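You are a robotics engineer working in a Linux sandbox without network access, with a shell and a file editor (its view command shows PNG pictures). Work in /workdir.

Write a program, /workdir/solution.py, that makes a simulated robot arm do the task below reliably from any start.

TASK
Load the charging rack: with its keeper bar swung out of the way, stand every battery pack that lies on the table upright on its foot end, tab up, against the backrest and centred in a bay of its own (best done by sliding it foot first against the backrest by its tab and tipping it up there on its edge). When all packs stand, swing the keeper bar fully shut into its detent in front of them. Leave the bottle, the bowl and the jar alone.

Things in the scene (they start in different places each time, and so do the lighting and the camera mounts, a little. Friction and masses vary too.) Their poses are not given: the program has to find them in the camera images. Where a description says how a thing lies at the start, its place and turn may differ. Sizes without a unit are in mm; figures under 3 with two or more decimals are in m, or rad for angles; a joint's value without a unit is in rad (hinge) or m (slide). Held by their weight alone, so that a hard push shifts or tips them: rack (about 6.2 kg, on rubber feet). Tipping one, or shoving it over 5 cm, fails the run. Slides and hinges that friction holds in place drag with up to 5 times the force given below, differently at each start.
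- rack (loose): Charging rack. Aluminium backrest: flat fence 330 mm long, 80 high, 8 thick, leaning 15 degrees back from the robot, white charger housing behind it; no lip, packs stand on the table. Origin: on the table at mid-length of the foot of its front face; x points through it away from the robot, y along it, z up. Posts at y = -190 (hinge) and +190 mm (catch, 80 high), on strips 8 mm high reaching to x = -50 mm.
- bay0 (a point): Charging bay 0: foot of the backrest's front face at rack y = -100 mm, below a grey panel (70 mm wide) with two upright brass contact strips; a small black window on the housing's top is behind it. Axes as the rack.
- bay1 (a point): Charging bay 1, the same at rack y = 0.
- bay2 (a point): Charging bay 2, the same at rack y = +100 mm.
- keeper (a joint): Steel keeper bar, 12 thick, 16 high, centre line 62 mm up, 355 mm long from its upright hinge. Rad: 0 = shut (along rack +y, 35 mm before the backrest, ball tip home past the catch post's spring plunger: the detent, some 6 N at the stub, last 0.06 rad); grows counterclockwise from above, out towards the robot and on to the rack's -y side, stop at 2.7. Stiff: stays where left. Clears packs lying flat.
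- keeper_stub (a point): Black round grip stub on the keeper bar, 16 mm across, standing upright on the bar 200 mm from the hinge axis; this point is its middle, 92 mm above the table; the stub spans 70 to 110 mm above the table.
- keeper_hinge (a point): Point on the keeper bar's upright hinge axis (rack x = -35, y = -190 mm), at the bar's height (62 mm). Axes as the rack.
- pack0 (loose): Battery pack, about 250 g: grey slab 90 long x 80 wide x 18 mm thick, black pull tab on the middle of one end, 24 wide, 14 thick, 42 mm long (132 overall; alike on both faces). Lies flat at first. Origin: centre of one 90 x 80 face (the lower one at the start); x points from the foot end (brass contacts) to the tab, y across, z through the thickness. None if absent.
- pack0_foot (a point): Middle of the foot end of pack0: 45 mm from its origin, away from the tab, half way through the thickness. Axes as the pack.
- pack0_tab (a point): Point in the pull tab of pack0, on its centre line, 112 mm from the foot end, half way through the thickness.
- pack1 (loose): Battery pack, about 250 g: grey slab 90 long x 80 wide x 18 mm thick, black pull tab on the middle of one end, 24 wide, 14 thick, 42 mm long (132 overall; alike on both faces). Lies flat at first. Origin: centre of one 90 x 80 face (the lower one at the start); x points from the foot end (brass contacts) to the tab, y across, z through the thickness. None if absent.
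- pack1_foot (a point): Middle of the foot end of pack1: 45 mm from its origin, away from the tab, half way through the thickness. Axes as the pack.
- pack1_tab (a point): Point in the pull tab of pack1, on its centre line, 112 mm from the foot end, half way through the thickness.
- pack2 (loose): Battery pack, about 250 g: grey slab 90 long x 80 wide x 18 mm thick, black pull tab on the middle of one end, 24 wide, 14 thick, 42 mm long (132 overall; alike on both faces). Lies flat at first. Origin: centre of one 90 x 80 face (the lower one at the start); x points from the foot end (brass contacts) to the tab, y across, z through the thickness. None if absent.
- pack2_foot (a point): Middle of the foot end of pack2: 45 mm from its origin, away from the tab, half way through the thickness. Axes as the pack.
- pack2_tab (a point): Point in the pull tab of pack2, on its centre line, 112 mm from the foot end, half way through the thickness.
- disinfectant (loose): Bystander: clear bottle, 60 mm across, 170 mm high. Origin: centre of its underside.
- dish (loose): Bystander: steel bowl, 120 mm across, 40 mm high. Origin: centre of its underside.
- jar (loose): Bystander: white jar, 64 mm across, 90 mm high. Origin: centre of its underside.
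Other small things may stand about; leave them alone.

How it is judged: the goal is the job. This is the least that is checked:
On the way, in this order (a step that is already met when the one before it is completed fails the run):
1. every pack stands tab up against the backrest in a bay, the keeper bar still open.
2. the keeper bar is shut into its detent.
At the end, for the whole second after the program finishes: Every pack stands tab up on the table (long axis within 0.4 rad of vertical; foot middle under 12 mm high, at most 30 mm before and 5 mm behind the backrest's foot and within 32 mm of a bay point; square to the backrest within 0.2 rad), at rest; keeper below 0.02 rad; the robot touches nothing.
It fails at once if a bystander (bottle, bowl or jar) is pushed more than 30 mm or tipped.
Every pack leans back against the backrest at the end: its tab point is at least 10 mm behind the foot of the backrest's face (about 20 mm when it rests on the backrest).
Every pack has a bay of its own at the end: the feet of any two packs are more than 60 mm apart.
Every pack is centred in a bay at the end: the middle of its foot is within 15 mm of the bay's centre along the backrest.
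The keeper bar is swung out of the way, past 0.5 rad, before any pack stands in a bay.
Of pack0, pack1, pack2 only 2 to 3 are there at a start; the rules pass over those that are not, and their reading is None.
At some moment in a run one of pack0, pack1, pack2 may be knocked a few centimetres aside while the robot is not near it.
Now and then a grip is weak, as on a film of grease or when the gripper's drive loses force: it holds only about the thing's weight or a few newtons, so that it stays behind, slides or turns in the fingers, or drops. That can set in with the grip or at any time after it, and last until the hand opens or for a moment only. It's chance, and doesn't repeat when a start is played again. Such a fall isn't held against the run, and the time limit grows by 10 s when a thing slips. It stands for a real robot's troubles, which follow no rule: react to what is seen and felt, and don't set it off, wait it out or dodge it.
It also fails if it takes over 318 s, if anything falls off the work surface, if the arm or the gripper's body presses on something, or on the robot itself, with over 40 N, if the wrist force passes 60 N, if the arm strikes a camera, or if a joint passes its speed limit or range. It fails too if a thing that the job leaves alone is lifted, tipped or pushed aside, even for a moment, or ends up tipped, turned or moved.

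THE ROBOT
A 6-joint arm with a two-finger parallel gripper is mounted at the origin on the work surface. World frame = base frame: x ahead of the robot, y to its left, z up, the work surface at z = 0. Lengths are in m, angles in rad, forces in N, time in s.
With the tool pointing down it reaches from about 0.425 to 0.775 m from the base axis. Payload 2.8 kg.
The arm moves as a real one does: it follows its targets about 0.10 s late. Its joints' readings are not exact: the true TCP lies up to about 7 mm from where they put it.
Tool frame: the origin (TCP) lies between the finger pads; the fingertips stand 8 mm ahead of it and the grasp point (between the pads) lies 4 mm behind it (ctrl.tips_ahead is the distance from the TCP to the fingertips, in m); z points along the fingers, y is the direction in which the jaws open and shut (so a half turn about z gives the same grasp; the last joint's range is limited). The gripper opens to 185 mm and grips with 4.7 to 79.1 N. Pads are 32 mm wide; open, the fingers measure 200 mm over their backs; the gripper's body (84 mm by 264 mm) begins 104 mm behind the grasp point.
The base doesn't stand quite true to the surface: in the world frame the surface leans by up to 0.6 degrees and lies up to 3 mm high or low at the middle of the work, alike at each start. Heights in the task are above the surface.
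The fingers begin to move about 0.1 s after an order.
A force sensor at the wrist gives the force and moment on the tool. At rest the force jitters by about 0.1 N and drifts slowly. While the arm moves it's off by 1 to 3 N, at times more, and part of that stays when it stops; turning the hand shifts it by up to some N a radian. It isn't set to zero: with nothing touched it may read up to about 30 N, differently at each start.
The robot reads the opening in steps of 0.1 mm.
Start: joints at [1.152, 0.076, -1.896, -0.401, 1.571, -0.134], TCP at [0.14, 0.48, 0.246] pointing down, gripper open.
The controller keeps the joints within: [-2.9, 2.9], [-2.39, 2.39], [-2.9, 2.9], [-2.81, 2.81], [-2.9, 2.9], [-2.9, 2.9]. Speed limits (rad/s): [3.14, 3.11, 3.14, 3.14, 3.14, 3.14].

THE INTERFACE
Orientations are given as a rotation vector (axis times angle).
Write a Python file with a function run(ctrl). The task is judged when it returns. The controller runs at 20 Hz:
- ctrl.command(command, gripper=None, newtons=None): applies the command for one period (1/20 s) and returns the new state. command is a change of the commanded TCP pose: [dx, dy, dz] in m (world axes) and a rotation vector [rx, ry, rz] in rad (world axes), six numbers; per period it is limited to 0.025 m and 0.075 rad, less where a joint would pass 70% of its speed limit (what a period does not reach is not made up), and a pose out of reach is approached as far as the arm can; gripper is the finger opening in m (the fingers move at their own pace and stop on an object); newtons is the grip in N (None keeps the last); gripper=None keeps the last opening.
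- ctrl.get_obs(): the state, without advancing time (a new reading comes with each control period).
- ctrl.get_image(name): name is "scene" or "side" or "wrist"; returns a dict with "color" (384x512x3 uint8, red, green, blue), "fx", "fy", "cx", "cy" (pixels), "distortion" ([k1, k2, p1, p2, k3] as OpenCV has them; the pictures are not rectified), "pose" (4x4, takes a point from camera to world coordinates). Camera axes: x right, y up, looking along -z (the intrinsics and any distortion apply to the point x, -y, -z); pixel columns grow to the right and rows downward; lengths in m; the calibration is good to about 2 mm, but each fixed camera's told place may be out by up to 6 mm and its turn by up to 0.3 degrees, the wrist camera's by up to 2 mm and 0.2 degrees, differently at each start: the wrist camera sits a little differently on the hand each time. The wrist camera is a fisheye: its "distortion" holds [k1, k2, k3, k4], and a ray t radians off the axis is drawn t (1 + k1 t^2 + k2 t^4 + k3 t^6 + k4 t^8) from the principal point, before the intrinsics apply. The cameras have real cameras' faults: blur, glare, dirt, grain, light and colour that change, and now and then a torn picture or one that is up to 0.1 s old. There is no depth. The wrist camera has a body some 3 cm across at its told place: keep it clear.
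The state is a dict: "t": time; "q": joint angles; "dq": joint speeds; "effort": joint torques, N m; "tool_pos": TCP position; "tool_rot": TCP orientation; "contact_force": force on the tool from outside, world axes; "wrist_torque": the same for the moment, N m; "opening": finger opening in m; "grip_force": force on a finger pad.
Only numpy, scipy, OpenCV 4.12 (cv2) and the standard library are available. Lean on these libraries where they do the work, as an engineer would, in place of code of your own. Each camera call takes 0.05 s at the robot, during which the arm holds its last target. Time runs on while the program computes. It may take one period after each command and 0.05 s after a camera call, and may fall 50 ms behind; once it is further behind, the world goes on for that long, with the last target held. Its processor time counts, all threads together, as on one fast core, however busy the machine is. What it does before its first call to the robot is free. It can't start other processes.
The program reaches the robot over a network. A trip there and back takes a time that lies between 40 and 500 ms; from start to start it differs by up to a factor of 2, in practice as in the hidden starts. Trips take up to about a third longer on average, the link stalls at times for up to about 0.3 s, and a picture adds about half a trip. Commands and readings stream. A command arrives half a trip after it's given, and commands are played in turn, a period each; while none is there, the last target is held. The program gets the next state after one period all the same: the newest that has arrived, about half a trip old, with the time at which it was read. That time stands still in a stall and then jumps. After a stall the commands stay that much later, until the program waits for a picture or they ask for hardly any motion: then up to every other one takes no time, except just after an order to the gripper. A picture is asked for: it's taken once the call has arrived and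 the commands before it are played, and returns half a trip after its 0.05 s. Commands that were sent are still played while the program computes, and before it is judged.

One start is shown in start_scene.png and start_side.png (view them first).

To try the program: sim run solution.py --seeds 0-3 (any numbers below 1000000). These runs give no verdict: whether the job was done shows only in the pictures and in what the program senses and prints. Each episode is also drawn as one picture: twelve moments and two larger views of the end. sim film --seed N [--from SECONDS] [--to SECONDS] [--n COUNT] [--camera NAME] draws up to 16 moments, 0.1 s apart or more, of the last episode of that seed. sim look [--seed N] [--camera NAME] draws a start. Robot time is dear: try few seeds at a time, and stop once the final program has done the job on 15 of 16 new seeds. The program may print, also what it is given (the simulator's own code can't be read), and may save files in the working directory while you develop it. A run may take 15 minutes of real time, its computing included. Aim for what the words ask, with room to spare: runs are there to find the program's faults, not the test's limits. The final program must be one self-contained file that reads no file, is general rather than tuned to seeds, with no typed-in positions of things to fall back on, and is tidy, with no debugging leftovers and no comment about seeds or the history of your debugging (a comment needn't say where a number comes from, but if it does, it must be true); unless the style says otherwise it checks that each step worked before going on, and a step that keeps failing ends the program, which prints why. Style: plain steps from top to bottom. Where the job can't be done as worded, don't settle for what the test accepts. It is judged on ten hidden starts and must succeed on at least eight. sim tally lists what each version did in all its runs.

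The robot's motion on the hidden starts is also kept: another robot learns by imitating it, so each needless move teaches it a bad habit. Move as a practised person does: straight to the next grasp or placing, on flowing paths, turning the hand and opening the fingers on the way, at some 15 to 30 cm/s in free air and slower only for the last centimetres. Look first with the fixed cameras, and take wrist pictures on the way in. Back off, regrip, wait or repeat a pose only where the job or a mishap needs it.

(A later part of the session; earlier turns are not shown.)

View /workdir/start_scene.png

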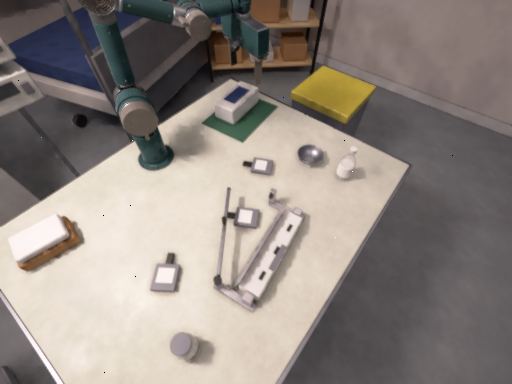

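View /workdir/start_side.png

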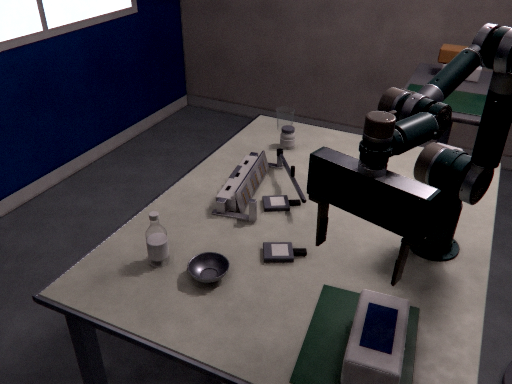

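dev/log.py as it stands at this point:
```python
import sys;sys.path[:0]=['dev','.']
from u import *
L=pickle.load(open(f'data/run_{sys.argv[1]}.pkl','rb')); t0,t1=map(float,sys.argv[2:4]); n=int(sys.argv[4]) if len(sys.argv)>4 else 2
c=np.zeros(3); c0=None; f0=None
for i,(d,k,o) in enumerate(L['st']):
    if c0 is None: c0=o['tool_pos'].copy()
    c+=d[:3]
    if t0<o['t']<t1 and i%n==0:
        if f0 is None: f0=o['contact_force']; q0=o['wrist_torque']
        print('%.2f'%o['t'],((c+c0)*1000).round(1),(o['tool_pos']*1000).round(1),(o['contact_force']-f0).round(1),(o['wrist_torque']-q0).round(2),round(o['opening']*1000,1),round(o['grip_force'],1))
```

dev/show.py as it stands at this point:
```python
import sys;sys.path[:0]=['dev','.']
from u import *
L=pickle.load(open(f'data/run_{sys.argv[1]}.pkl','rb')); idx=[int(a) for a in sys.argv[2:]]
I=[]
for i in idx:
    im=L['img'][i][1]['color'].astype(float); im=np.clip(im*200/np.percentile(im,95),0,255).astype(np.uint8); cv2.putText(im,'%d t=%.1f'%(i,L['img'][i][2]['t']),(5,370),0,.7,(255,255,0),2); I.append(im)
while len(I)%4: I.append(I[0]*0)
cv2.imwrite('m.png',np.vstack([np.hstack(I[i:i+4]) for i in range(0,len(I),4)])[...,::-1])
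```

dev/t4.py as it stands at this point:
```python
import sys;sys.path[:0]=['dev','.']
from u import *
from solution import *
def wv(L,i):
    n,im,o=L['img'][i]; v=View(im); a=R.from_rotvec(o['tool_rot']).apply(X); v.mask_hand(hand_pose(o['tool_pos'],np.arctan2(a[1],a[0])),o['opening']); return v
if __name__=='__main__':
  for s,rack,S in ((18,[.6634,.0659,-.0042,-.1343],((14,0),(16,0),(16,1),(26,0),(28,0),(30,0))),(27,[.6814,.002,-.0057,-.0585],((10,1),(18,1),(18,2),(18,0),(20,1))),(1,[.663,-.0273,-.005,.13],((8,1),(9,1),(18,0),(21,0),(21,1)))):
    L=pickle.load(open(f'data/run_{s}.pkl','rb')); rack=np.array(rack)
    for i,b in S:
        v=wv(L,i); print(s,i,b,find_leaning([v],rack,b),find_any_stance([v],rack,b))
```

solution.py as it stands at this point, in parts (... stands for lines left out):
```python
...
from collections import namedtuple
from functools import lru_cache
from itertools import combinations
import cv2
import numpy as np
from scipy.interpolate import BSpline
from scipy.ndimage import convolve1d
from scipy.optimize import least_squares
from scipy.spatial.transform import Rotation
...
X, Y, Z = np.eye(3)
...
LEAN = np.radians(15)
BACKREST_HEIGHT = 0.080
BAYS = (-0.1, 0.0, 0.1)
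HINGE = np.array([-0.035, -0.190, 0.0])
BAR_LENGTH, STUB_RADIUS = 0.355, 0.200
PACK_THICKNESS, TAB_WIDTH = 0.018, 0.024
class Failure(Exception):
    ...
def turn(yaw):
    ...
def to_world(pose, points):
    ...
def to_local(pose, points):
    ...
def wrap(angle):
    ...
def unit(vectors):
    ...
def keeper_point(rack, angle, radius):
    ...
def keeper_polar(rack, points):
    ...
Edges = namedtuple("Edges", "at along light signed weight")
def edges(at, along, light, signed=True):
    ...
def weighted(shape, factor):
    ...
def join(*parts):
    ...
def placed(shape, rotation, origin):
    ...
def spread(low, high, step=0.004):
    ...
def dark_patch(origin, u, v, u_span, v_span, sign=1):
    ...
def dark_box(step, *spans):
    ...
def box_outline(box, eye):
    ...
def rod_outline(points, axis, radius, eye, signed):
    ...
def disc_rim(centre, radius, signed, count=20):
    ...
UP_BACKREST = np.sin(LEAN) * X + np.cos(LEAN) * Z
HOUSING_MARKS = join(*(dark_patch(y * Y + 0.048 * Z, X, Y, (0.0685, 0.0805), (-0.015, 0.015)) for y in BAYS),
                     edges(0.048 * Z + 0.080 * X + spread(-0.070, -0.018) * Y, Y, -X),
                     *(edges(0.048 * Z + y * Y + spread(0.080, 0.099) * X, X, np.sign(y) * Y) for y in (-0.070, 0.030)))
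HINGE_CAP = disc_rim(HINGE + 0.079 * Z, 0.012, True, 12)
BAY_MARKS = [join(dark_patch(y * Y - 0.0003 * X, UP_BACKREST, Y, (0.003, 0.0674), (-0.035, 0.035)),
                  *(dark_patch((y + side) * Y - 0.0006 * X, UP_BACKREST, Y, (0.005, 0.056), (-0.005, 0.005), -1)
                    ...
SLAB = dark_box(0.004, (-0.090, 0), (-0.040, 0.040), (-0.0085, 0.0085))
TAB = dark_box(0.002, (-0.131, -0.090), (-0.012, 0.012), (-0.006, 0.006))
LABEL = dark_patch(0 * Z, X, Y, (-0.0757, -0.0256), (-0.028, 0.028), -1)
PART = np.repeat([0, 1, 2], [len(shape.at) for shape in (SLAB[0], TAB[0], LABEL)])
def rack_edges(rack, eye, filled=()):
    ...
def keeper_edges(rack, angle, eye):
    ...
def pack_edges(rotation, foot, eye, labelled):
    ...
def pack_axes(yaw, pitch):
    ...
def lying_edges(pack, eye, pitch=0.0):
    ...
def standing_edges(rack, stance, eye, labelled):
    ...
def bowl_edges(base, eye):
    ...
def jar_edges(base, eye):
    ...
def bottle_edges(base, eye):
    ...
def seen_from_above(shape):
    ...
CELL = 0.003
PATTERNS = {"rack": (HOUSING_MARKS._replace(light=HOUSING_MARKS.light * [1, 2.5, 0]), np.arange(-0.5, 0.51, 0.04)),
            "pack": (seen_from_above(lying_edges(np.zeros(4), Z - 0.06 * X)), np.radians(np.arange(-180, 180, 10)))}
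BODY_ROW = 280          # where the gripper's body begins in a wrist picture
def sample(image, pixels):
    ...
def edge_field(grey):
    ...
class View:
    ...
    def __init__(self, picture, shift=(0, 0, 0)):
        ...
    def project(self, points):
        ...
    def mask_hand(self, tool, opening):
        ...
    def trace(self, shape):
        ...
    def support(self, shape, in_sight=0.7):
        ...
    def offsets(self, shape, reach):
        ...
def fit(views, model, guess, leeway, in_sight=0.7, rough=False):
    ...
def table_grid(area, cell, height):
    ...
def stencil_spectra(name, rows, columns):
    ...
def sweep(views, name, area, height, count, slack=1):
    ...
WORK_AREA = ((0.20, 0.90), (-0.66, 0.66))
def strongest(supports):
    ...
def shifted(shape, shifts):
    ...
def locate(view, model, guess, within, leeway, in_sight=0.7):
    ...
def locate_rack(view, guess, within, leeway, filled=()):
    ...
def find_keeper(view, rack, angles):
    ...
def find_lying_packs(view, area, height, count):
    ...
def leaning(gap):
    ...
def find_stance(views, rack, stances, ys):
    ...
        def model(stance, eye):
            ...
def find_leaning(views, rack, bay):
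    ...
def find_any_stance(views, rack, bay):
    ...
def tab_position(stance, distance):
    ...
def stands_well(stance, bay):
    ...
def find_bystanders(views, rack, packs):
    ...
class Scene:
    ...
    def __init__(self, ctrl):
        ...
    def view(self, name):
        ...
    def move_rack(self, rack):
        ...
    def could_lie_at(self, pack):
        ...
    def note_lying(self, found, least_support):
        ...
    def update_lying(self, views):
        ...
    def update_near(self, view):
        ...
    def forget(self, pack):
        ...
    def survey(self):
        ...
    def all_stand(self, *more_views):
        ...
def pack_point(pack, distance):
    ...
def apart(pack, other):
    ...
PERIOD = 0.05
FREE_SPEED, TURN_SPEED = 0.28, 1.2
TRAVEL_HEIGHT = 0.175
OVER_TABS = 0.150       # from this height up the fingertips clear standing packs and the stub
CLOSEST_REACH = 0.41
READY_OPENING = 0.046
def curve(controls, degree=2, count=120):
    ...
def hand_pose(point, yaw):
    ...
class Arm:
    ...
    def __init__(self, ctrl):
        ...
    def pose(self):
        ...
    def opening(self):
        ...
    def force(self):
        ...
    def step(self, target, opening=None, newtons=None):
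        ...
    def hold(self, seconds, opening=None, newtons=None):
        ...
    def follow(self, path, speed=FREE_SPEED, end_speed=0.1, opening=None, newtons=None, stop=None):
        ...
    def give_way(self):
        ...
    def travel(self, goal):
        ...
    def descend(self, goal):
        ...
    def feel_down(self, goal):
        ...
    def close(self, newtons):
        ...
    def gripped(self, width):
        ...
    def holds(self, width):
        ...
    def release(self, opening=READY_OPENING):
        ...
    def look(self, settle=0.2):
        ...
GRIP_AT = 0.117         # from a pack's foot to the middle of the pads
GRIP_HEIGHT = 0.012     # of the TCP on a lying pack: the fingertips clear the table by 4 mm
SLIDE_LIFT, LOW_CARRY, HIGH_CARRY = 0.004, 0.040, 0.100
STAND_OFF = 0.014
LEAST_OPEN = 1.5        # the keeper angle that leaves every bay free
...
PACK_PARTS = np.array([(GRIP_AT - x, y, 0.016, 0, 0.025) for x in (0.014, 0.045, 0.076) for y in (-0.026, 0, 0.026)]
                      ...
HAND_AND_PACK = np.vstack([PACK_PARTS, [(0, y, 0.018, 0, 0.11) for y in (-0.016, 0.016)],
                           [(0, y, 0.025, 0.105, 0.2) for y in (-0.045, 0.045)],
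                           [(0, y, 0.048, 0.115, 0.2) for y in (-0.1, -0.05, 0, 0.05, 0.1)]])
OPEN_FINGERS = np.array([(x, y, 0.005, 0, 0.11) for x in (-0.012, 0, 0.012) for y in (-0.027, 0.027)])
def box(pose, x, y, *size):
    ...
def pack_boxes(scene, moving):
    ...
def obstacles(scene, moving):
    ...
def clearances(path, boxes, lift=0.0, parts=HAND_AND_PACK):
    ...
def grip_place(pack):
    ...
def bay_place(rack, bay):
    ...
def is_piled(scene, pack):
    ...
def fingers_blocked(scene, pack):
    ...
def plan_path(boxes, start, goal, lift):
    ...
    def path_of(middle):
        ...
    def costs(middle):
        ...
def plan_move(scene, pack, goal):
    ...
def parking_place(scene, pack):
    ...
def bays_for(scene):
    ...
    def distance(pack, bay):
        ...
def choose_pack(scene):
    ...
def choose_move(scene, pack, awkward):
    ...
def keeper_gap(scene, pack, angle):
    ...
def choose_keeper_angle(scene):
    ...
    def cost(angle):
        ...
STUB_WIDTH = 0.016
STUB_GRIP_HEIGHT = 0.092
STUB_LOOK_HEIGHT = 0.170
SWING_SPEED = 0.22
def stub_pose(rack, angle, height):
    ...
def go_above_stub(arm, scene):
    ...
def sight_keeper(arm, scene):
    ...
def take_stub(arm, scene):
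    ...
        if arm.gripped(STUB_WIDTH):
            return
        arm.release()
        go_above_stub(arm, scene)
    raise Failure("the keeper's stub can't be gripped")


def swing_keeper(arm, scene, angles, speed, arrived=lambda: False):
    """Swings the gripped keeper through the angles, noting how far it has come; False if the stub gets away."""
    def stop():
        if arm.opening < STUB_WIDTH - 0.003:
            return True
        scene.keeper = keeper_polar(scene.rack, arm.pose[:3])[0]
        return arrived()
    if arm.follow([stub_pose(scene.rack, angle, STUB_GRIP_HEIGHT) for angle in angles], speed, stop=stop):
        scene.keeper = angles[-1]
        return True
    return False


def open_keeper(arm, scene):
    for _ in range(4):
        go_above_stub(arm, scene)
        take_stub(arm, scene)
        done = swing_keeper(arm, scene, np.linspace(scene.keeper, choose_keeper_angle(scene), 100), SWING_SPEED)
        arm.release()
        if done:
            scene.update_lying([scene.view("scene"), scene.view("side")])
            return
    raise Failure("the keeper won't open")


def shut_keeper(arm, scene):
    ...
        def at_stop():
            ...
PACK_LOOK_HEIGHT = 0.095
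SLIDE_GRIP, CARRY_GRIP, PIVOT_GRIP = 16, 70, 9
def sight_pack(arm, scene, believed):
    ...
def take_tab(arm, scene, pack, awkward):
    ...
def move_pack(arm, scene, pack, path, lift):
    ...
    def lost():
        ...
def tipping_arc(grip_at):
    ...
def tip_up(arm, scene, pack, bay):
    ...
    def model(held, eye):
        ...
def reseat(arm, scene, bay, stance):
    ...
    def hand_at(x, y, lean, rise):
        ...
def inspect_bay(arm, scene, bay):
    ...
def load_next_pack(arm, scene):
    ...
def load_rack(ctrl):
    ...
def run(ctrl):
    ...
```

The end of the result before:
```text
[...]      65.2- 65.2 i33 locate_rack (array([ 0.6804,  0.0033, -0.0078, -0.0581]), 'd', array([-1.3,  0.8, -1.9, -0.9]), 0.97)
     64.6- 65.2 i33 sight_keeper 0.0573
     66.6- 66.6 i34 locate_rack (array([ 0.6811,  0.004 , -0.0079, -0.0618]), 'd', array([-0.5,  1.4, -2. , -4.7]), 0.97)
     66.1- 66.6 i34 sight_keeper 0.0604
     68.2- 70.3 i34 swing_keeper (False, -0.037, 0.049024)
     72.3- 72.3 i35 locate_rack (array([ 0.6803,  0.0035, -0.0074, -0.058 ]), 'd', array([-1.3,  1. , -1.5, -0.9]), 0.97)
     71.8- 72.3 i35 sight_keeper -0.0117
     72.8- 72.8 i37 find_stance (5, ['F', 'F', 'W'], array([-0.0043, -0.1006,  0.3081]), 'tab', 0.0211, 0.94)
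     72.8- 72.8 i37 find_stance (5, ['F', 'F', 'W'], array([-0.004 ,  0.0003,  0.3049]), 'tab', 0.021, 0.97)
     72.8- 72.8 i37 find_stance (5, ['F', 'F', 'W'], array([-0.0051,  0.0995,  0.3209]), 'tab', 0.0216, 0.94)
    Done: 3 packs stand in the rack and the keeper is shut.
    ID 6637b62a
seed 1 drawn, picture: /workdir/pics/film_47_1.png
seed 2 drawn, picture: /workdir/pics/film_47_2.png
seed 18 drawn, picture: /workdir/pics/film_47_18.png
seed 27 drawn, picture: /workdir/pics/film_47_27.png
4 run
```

```bash
cd /workdir && python3 dev/log.py 1 33 44.5 3; python3 dev/show.py 1 17 18 19 20 21
```

View /workdir/m.png

```bash
cd /workdir && sim film --seed 2 --from 16 --to 26.4 --n 16 --camera side; ls data | grep -v fix
```

```text
33.08 [ 482.2 -324.1   87.3] [ 482.2 -324.4   88. ] [0. 0. 0.] [0. 0. 0.] 46.0 0.0
33.24 [ 482.2 -324.1   87.3] [ 482.4 -324.2   88. ] [-0.1  0.   0.1] [ 0.   -0.01 -0.  ] 27.1 0.0
33.39 [ 482.1 -323.9   87.3] [ 482.4 -324.2   88. ] [-0.2 -0.1  0.7] [0.03 0.08 0.  ] 15.9 6.0
33.54 [ 478.5 -317.    87.3] [ 482.4 -324.2   88. ] [ 0.2 -0.3  1. ] [-0.05 -0.03 -0.  ] 15.9 6.0
33.70 [ 468.2 -294.1   87.3] [ 480.5 -321.1   86.9] [-0.3 -2.1  9.7] [-0.52  0.25  0.01] 15.9 6.0
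33.84 [ 458.6 -263.    87.3] [ 472.4 -304.5   86.5] [-2.1 -2.6  9.5] [-0.55  0.45 -0.01] 15.9 6.0
33.98 [ 454.1 -230.5   87.3] [ 462.6 -278.1   86.5] [-3.3 -2.2  8.7] [-0.36  0.53 -0.04] 15.7 6.0
34.13 [ 455.  -197.7   87.3] [ 455.4 -243.8   86.6] [-5.2 -0.6  9. ] [-0.24  0.61 -0.02] 15.7 6.0
34.29 [ 461.3 -165.5   87.3] [ 454.4 -209.    86.5] [-6.2  0.2  9.1] [-0.11  0.54 -0.01] 15.7 6.0
34.44 [ 472.8 -134.8   87.3] [ 458.9 -176.3   86.4] [-5.   2.   7.8] [-0.11  0.28  0.01] 15.7 6.0
34.59 [ 489.2 -106.4   87.3] [ 468.3 -144.8   86.4] [ 2.5 -1.4  0.3] [-0.9  -1.73  0.01] 15.7 6.0
34.75 [510.  -81.   87.3] [ 482.3 -113.6   86.4] [-0.3 -1.1 -6.2] [-0.96 -1.2   0.03] 15.9 6.0
34.89 [534.8 -59.5  87.3] [500.2 -88.9  85.9] [-1.6 -0.2 -7.2] [-0.92 -0.73  0.05] 15.9 6.0
35.03 [562.  -42.5  87.3] [521.7 -67.1  85.2] [-3.4  1.9 -6.8] [-0.67 -0.33  0.09] 15.9 6.0
35.19 [586.8 -31.4  87.3] [549.  -47.2  84.3] [-5.1  5.3 -7.9] [-0.24  0.02  0.12] 16.0 6.0
35.34 [603.9 -25.9  87.3] [574.8 -33.8  83.6] [-5.1  7.8 -9.1] [0.01 0.12 0.11] 16.0 6.0
35.49 [614.3 -23.5  87.3] [594.5 -26.6  83. ] [-4.8  8.5 -8.9] [0.2  0.15 0.12] 16.0 6.0
35.64 [620.5 -22.3  87.3] [606.7 -23.2  82.7] [-5.2 10.  -9.3] [0.46 0.25 0.13] 16.0 6.0
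35.78 [624.2 -21.8  87.3] [614.1 -21.7  82.9] [-5.8 10.2 -9.5] [0.55 0.33 0.11] 16.0 6.0
35.92 [626.5 -21.4  87.3] [619.6 -21.6  84.5] [-16.8  10.1  -5.1] [0.44 2.89 0.04] 17.5 5.9
36.09 [628.1 -21.2  87.3] [622.3 -21.3  84.5] [-17.   10.2  -6.2] [0.41 2.87 0.05] 22.8 5.9
36.23 [629.6 -21.1  87.3] [624.  -21.2  84.5] [-16.8   9.8  -5.8] [0.31 2.87 0.04] 26.1 5.9
36.38 [625.1 -21.2  84.5] [625.5 -21.1  84.5] [-16.5   9.2  -5.7] [0.24 2.83 0.06] 29.1 5.9
36.54 [625.1 -21.2  84.5] [626.4 -21.1  84.3] [-16.1   9.   -0.5] [0.06 2.86 0.05] 31.0 6.0
36.68 [625.1 -21.2  84.5] [626.2 -21.   84. ] [-4.6  9.  -0.1] [ 0.15 -0.07  0.12] 34.7 0.0
36.83 [624.9 -20.9  89. ] [626.1 -21.   84.3] [-4.6  8.8 -0.4] [ 0.11 -0.06  0.12] 36.0 0.0
36.99 [623.3 -17.6 113.5] [626.  -20.9  87. ] [-3.7  8.8  0.3] [ 0.11 -0.19  0.11] 36.0 0.0
37.14 [617.9  -6.4 149.3] [620.4 -19.4  99.8] [-4.5  8.6 -2.5] [ 0.07 -0.07  0.11] 36.0 0.0
37.28 [610.3   9.2 174.3] [618.1 -12.5 133.3] [-4.2  8.6 -0.2] [ 0.07 -0.11  0.1 ] 36.0 0.0
37.44 [603.8  22.6 187. ] [612.3   2.9 167.7] [-4.7  8.9  1.4] [ 0.13 -0.07  0.13] 36.0 0.0
37.58 [599.2  32.  193.4] [605.5  17.  183.2] [-4.7  9.5  0.5] [ 0.16 -0.05  0.12] 36.0 0.0
37.75 [597.7  35.2 195.3] [600.1  29.8 192. ] [-4.4  9.3 -0.3] [ 0.17 -0.06  0.13] 36.0 0.0
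37.89 [597.6  35.3 195.3] [598.4  34.7 195.5] [-4.5  9.5  0.3] [ 0.18 -0.05  0.12] 36.0 0.0
38.03 [597.6  35.3 195.3] [598.   35.3 195.7] [-4.4  9.  -0.3] [ 0.11 -0.08  0.12] 36.0 0.0
38.39 [598.7  31.9 193.6] [597.9  35.3 195.6] [-4.2  9.  -0.3] [ 0.13 -0.08  0.12] 36.0 0.0
38.54 [603.7  15.9 185.4] [597.9  34.9 195.6] [-4.1 10.2 -0.3] [ 0.23 -0.05  0.1 ] 44.3 0.0
38.69 [609.6  -3.2 175.6] [602.4  22.4 190.6] [-4.6  9.8  0.5] [ 0.19 -0.05  0.1 ] 46.0 0.0
38.83 [613.6 -16.2 168.9] [606.6   2.9 177.9] [-4.4  8.  -0.6] [ 0.09 -0.08  0.11] 46.0 0.0
38.92 [615.6 -22.3 165.8] [608.9  -6.7 172.1] [-4.8  8.3 -1.1] [ 0.08 -0.07  0.11] 46.0 0.0
38.92 [615.8 -23.1 165.3] [608.9  -6.7 172.1] [-4.8  8.3 -1.1] [ 0.08 -0.07  0.11] 46.0 0.0
39.29 [615.8 -23.1 165.3] [614.5 -19.4 167.4] [-5.1  9.6 -0.3] [ 0.2  -0.04  0.09] 46.0 0.0
39.77 [615.7 -23.2 163.9] [615.8 -22.9 165.7] [-4.7  9.  -0.1] [ 0.12 -0.07  0.11] 46.0 0.0
39.85 [614.5 -23.4 149.3] [615.9 -22.9 165.7] [-5.2  9.  -0.4] [ 0.13 -0.03  0.11] 46.0 0.0
40.08 [613.3 -23.6 124.1] [618.  -23.5 163.6] [-5.1  8.4  0.3] [ 0.11 -0.05  0.11] 46.0 0.0
40.21 [613.1 -23.7 106.6] [617.5 -23.8 151.2] [-5.2  9.4  0.6] [ 0.14 -0.07  0.11] 46.0 0.0
40.36 [613.1 -23.7  96.8] [614.6 -23.8 124.5] [-4.9  8.2 -1. ] [ 0.14 -0.06  0.1 ] 46.0 0.0
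40.52 [613.1 -23.7  90.7] [614.1 -23.7 106. ] [-3.8  9.  -0.4] [ 0.18 -0.26  0.11] 46.0 0.4
40.66 [613.1 -23.7  87.8] [614.  -23.7  97.4] [-3.8  8.5  0.1] [ 0.18 -0.28  0.09] 46.0 0.5
40.82 [613.1 -23.7  87.3] [614.2 -23.6  91.7] [-5.5 10.3 10.8] [ 0.68 -0.12  0.16] 46.0 5.7
40.97 [613.1 -23.7  87.3] [616.1 -23.5  91.5] [-5.1 11.  13.1] [ 0.91 -0.24  0.18] 46.0 6.6
41.11 [613.1 -23.7  87.3] [616.3 -23.5  91.4] [-5.6 11.8 12.7] [ 1.13 -0.12  0.23] 42.0 6.6
41.26 [613.1 -23.7  87.3] [616.2 -23.3  91.4] [-5.5 11.9 13.3] [ 1.14 -0.08  0.16] 36.1 10.7
41.42 [613.1 -23.7  87.3] [616.2 -23.3  91.4] [-5.6 12.  13.3] [ 1.14 -0.05  0.16] 36.1 10.7
41.56 [613.1 -23.7  87.3] [616.2 -23.3  91.4] [-5.5 12.  13.3] [ 1.15 -0.06  0.15] 36.1 10.7
41.70 [613.1 -23.7  87.3] [616.2 -23.3  91.4] [-5.5 12.  13.3] [ 1.15 -0.06  0.17] 36.1 10.7
41.87 [613.1 -23.7  87.3] [616.2 -23.3  91.4] [-5.5 11.9 13.3] [ 1.13 -0.07  0.16] 36.1 10.7
42.02 [613.1 -23.7  87.3] [616.3 -23.3  91.4] [-5.6 12.  13.2] [ 1.14 -0.08  0.16] 36.1 10.7
42.16 [613.1 -23.7  87.3] [616.2 -23.3  91.4] [-5.5 11.9 13.2] [ 1.15 -0.06  0.17] 36.1 10.7
42.32 [613.1 -23.7  87.6] [616.2 -23.3  91.4] [-5.6 12.  13.3] [ 1.15 -0.06  0.16] 36.1 10.7
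42.46 [613.1 -23.7  96.7] [616.3 -23.4  91.4] [-5.2 10.4 13.3] [ 0.75 -0.24  0.17] 45.1 6.8
42.62 [613.1 -23.7 121.5] [613.8 -23.2  91.6] [-4.7  7.6  6.3] [-0.09 -0.2   0.08] 46.0 4.0
42.76 [613.1 -23.7 143.9] [608.9 -22.4 103.9] [-4.9  8.6 -1.3] [ 0.12 -0.04  0.11] 46.0 0.0
42.91 [613.1 -23.7 158.4] [611.3 -22.7 131.4] [-4.2  8.6  0.3] [ 0.12 -0.1   0.13] 46.0 0.0
43.07 [613.1 -23.7 164.7] [611.6 -22.8 150. ] [-4.8  7.9  0.1] [ 0.1  -0.08  0.1 ] 46.0 0.0
43.22 [613.1 -23.7 165.3] [612.3 -22.9 160.6] [-5.2  9.   0. ] [ 0.12 -0.06  0.09] 46.0 0.0
43.37 [613.1 -23.7 165.3] [612.7 -23.3 164.1] [-4.5  8.5 -0.1] [ 0.12 -0.07  0.1 ] 46.0 0.0
43.71 [612.5 -23.8 164. ] [613.  -23.6 165.2] [-4.5  8.4 -0.6] [ 0.13 -0.07  0.11] 46.0 0.0
43.86 [607.7 -24.9 150. ] [613.  -23.6 165.4] [-4.4  8.4 -0.5] [ 0.14 -0.09  0.11] 46.0 0.0
43.99 [602.4 -26.2 125.1] [613.3 -24.5 163. ] [-4.4  8.6  1.6] [ 0.14 -0.11  0.1 ] 46.0 0.0
44.16 [601.5 -26.4 107.3] [606.  -25.9 137.9] [-4.8  7.9 -0.5] [ 0.12 -0.02  0.1 ] 46.0 0.0
44.31 [601.5 -26.4  97.2] [603.  -26.3 115.6] [-4.6  8.7 -0.5] [ 0.17 -0.21  0.09] 46.0 0.4
44.46 [601.5 -26.4  91. ] [603.3 -26.3 103.3] [-3.7  8.4  1. ] [ 0.21 -0.3   0.1 ] 46.0 0.6
```

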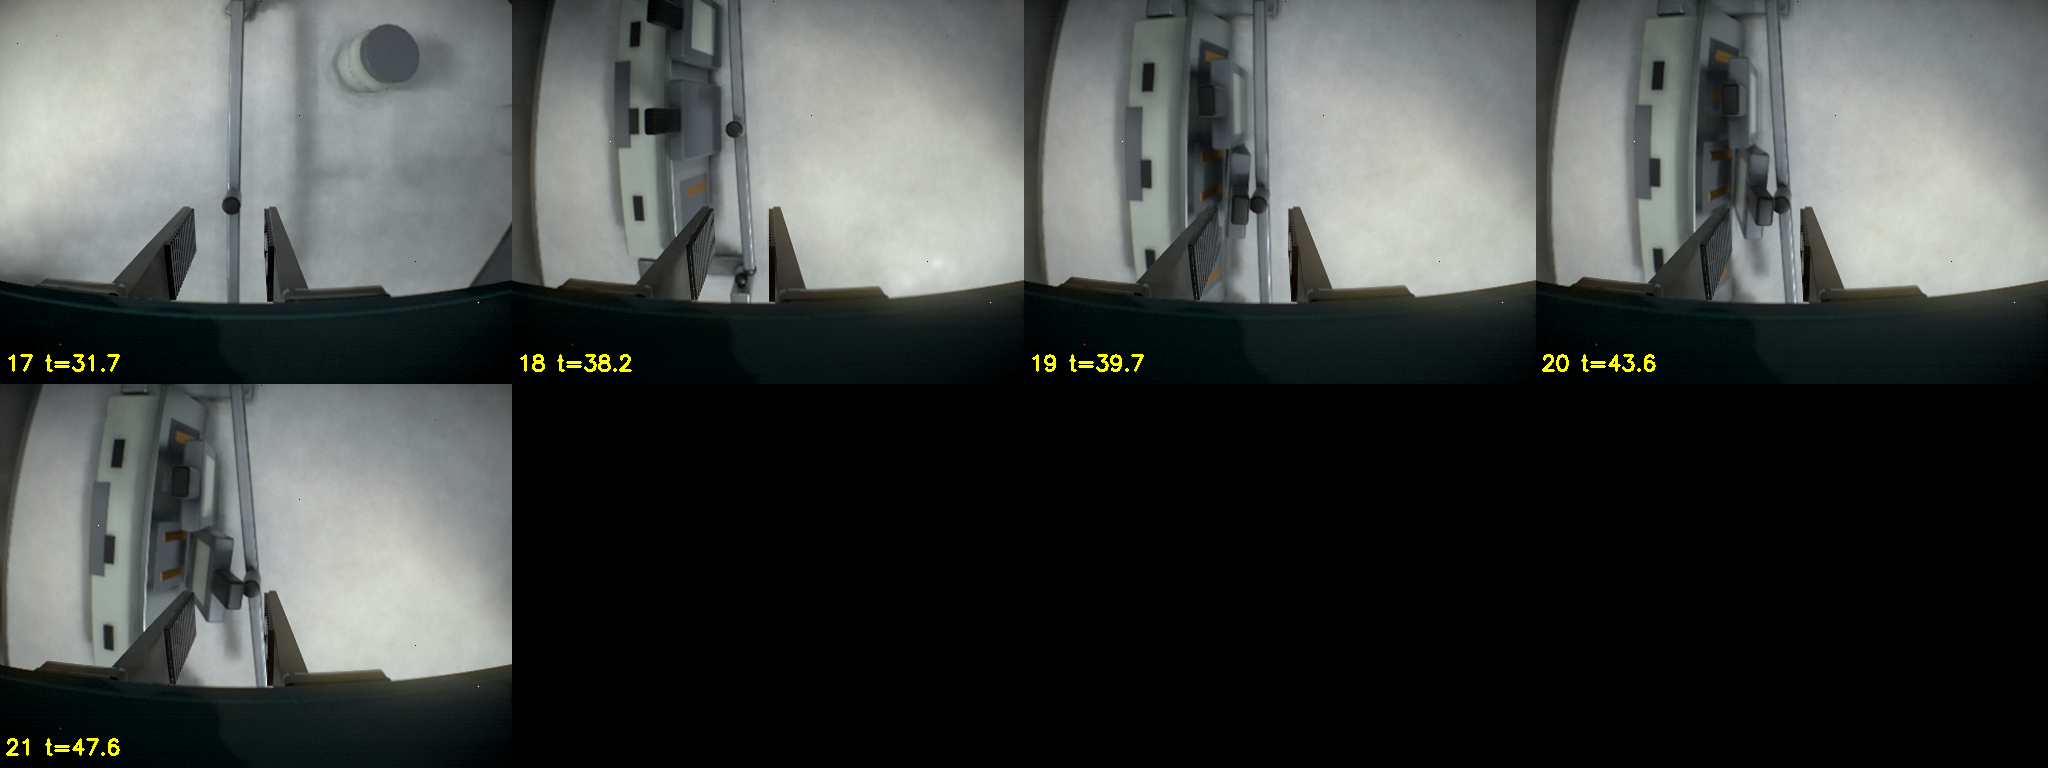

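```text
picture: /workdir/pics/part_2_2.png
p1_0.pkl
p1_1.pkl
p3.pkl
p4.pkl
p5.pkl
run_0.pkl
run_1.pkl
run_18.pkl
run_2.pkl
run_27.pkl
run_4.pkl
```

View /workdir/pics/part_2_2.png

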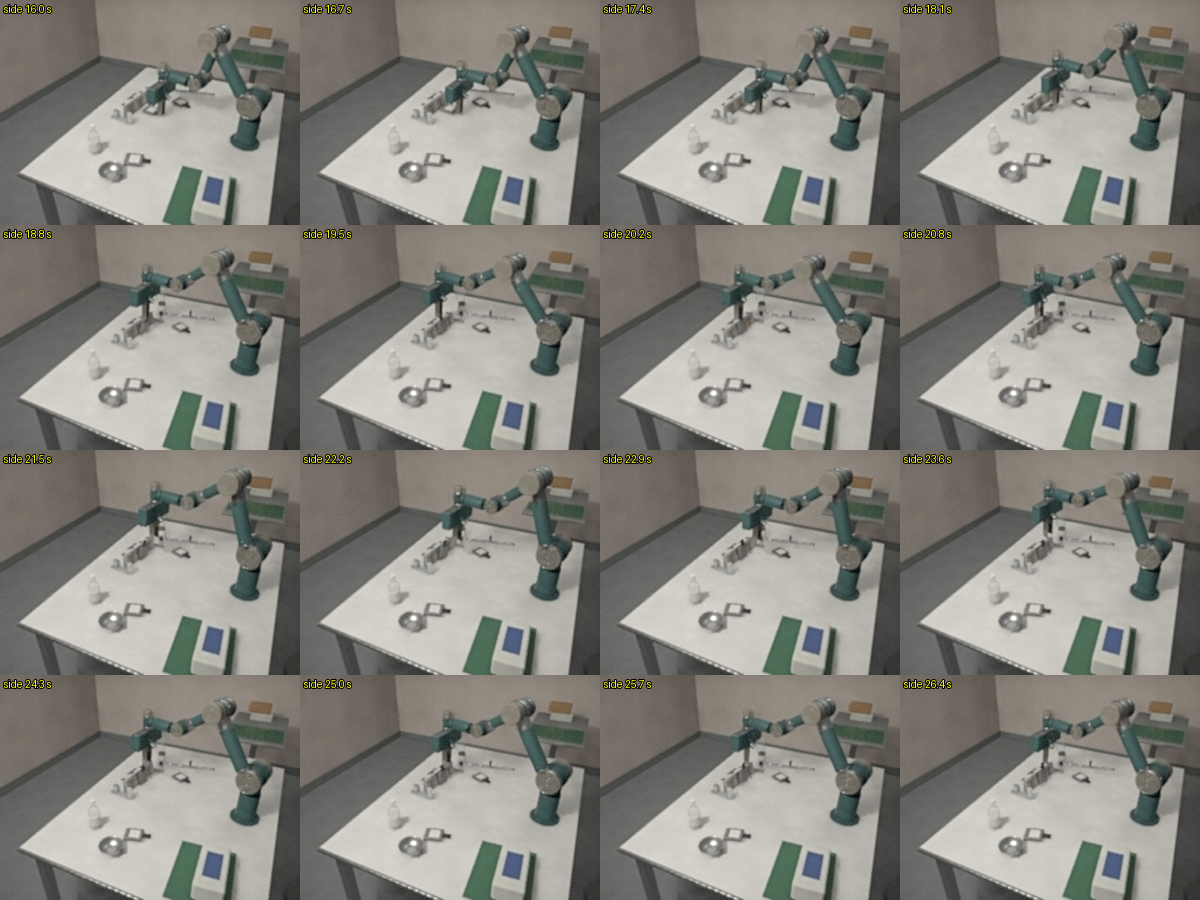

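```bash
cd /workdir && sim film --seed 2 --from 17 --to 26.4 --n 16 --camera wrist
```

View /workdir/pics/part_2_3.png

```text
picture: /workdir/pics/part_3_2.png
```

```text
The path /workdir/pics/part_2_3.png does not exist. Please provide a valid path.
```

View /workdir/pics/part_3_2.png

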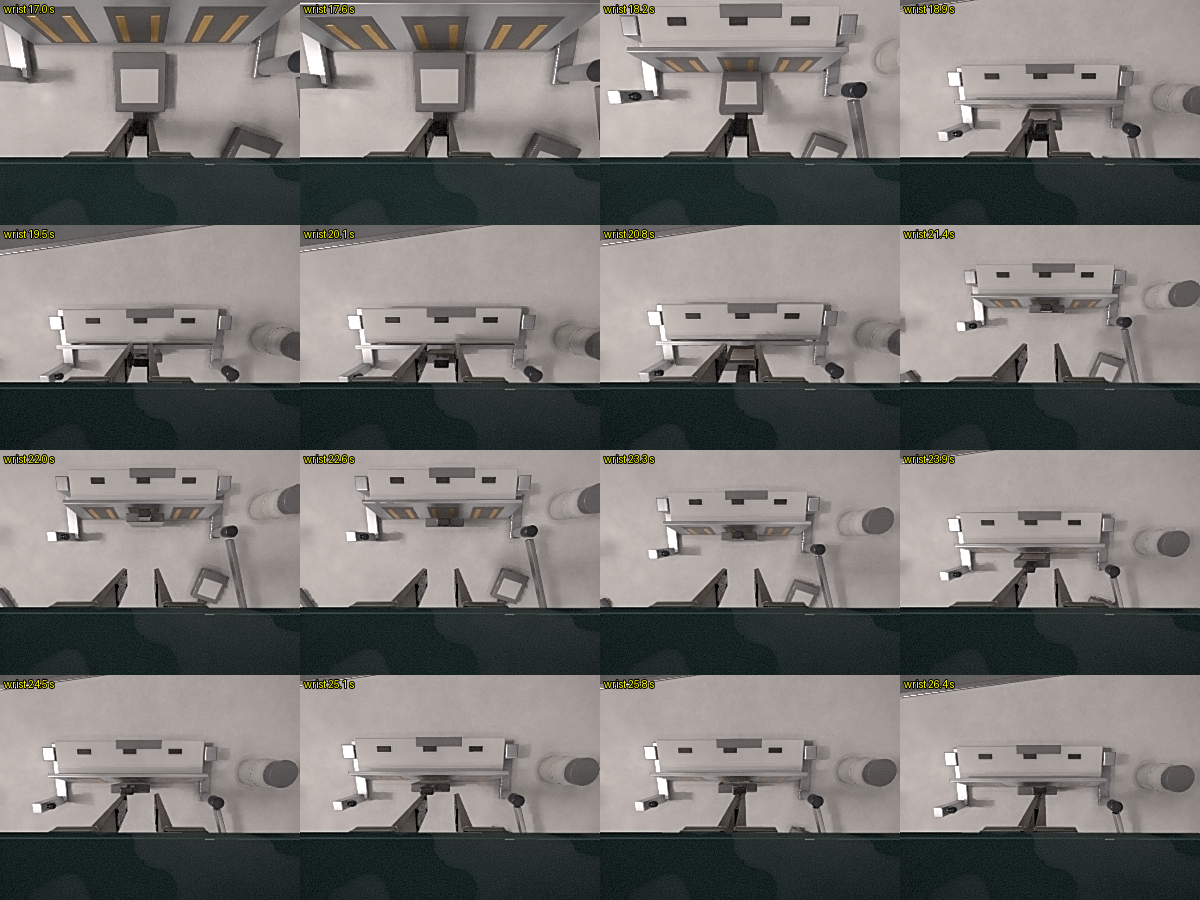

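```bash
cd /workdir && cat dev/u.py; sed -n 1,25p dev/t4.py; python3 - <<'E'
import pickle
for s in (0,4,27):
    L=pickle.load(open(f'data/run_{s}.pkl','rb')); print(s,[(n,round(a,1),round(b,1)) for n,a,b in L['ev'] if n=='swing_keeper'])
E
python3 dev/log.py 27 68 71 2
```

```text
import cv2,numpy as np,pickle
from scipy.spatial.transform import Rotation as R
np.set_printoptions(precision=4,suppress=True,linewidth=160)
def proj(im,P):
    T=im['pose']; c=(P-T[:3,3])@T[:3,:3]; x,y,z=c[...,0],-c[...,1],-c[...,2]; d=im['distortion']
    if len(d)==4:
        r=np.hypot(x,y)+1e-12; t=np.arctan2(r,z); k=t*(1+d[0]*t*t+d[1]*t**4)/r
    else:
        r2=(x*x+y*y)/z/z; k=(1+d[0]*r2+d[1]*r2*r2)/z
    return np.stack([im['fx']*x*k+im['cx'],im['fy']*y*k+im['cy']],-1)
def top(im,z,x0=0.25,x1=0.95,y0=-0.6,y1=0.6,res=0.0025):
    X,Y=np.meshgrid(np.arange(x1,x0,-res),np.arange(y1,y0,-res),indexing='ij')
    uv=proj(im,np.stack([X,Y,X*0+z],-1)).astype(np.float32)
    return cv2.remap(im['color'],uv,None,cv2.INTER_CUBIC)
import sys;sys.path[:0]=['dev','.']
from u import *
from solution import *
def wv(L,i):
    n,im,o=L['img'][i]; v=View(im); a=R.from_rotvec(o['tool_rot']).apply(X); v.mask_hand(hand_pose(o['tool_pos'],np.arctan2(a[1],a[0])),o['opening']); return v
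if __name__=='__main__':
  for s,rack,S in ((18,[.6634,.0659,-.0042,-.1343],((14,0),(16,0),(16,1),(26,0),(28,0),(30,0))),(27,[.6814,.002,-.0057,-.0585],((10,1),(18,1),(18,2),(18,0),(20,1))),(1,[.663,-.0273,-.005,.13],((8,1),(9,1),(18,0),(21,0),(21,1)))):
    L=pickle.load(open(f'data/run_{s}.pkl','rb')); rack=np.array(rack)
    for i,b in S:
        v=wv(L,i); print(s,i,b,find_leaning([v],rack,b),find_any_stance([v],rack,b))
0 [('swing_keeper', 6.9, 8.4), ('swing_keeper', 33.9, 36.2), ('swing_keeper', 40.1, 41.0)]
4 [('swing_keeper', 6.7, 9.3), ('swing_keeper', 54.9, 58.1), ('swing_keeper', 62.2, 63.0)]
27 [('swing_keeper', 6.6, 7.7), ('swing_keeper', 60.4, 63.1), ('swing_keeper', 68.2, 70.3)]
68.08 [635.2  14.9  86.1] [635.3  14.8  86.6] [0. 0. 0.] [0. 0. 0.] 39.7 0.0
68.17 [635.2  14.9  86.1] [635.3  14.8  86.6] [-0. -0. -0.] [ 0.01  0.   -0.01] 22.7 0.0
68.28 [635.2  14.9  86.1] [635.4  14.8  86.7] [-0.2  1.2  0.7] [0.3  0.14 0.02] 16.1 6.0
68.34 [635.9  14.8  86.1] [635.4  14.8  86.7] [-0.2  1.3  0.8] [0.28 0.16 0.02] 16.1 6.0
68.48 [637.8  14.8  86.1] [635.4  14.8  86.7] [-0.2  1.2  0.7] [0.28 0.14 0.02] 16.1 6.0
68.57 [640.7  14.8  86.1] [635.4  14.8  86.6] [-0.6  1.2  2.3] [0.28 0.26 0.01] 16.1 6.0
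68.68 [643.3  14.7  86.1] [635.7  14.8  86.2] [-2.   1.   8.6] [ 0.25  0.54 -0.  ] 16.0 6.0
68.77 [645.1  14.6  86.1] [637.6  14.7  86.2] [-2.   3.9  7. ] [0.92 0.53 0.01] 16.1 6.1
68.88 [646.5  14.6  86.1] [639.1  14.5  85. ] [-11.9   0.7  10.4] [0.06 3.08 0.02] 17.8 6.2
68.93 [647.6  14.5  86.1] [640.4  14.4  84.8] [-12.1   0.3  10.7] [0.08 3.09 0.01] 20.4 6.2
69.05 [648.6  14.4  86.1] [642.7  14.1  84.8] [-12.1  -0.2  10.8] [-0.    3.09  0.02] 25.1 6.2
69.17 [649.6  14.4  86.1] [644.4  14.   84.8] [-12.   -0.4  10.8] [-0.19  3.15  0.03] 28.5 6.2
69.28 [650.6  14.3  86.1] [645.5  13.8  84.8] [-12.   -0.5  10.6] [-0.21  3.16  0.04] 30.7 6.2
69.38 [651.6  14.2  86.1] [646.5  13.7  84.8] [-12.1  -0.8  10.6] [-0.26  3.17  0.04] 32.8 6.2
69.47 [652.6  14.1  86.1] [647.5  13.6  84.8] [-11.9  -0.9  10.7] [-0.31  3.2   0.05] 34.7 6.2
69.54 [653.6  14.1  86.1] [648.2  13.5  84.8] [-12.3  -1.1  11.1] [-0.38  3.21  0.05] 36.1 6.2
69.63 [654.6  14.   86.1] [649.1  13.3  84.8] [-12.3  -1.5  10.8] [-0.46  3.22  0.05] 37.9 6.2
69.78 [655.6  13.9  86.1] [650.5  13.1  84.8] [-12.1  -2.3  10.7] [-0.59  3.26  0.06] 40.8 6.2
69.83 [656.6  13.8  86.1] [651.   13.   84.8] [-12.1  -2.2  10.5] [-0.63  3.24  0.09] 41.9 6.2
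69.97 [657.6  13.7  86.1] [651.7  12.9  84.7] [-11.9  -2.5  10.4] [-0.63  3.27  0.09] 43.3 6.2
70.03 [658.4  13.6  86.1] [652.3  12.9  84.7] [-12.3  -2.2  10.3] [-0.63  3.29  0.09] 44.4 6.2
70.17 [658.9  13.5  86.1] [653.5  12.8  84.6] [-12.1  -2.3  10.2] [-0.67  3.3   0.12] 47.0 6.2
70.28 [659.1  13.5  86.1] [654.6  12.6  84.5] [-13.8  -2.5  11.3] [-0.66  3.72  0.14] 49.0 7.0
70.38 [654.6  12.6  84.5] [654.8  12.7  84.3] [-25.3   0.   20.3] [-0.01  6.48  0.29] 49.2 13.4
70.47 [654.6  12.6  84.5] [655.5  12.7  84.3] [-15.2   1.4  11.1] [0.31 3.95 0.1 ] 47.2 8.0
70.55 [654.6  12.6  84.5] [656.   13.1  84.2] [-2.9  4.4  2. ] [ 0.88  0.89 -0.05] 35.2 2.1
70.66 [654.6  12.7  84.8] [653.5  13.1  81.8] [-1.1  0.2 -1.8] [-0.05  0.11  0.  ] 27.4 0.0
70.78 [654.5  13.   89.1] [653.5  12.9  81.7] [0.5 0.6 0. ] [ 0.01 -0.01  0.01] 35.3 0.0
70.87 [654.   15.  102.8] [653.6  12.8  81.9] [ 0.1  0.8 -0.1] [ 0.   -0.02 -0.  ] 35.8 0.0
70.97 [652.7  20.5 125.3] [654.1  12.8  83.6] [ 0.6  0.7 -0.6] [0.02 0.   0.01] 36.0 0.0
```

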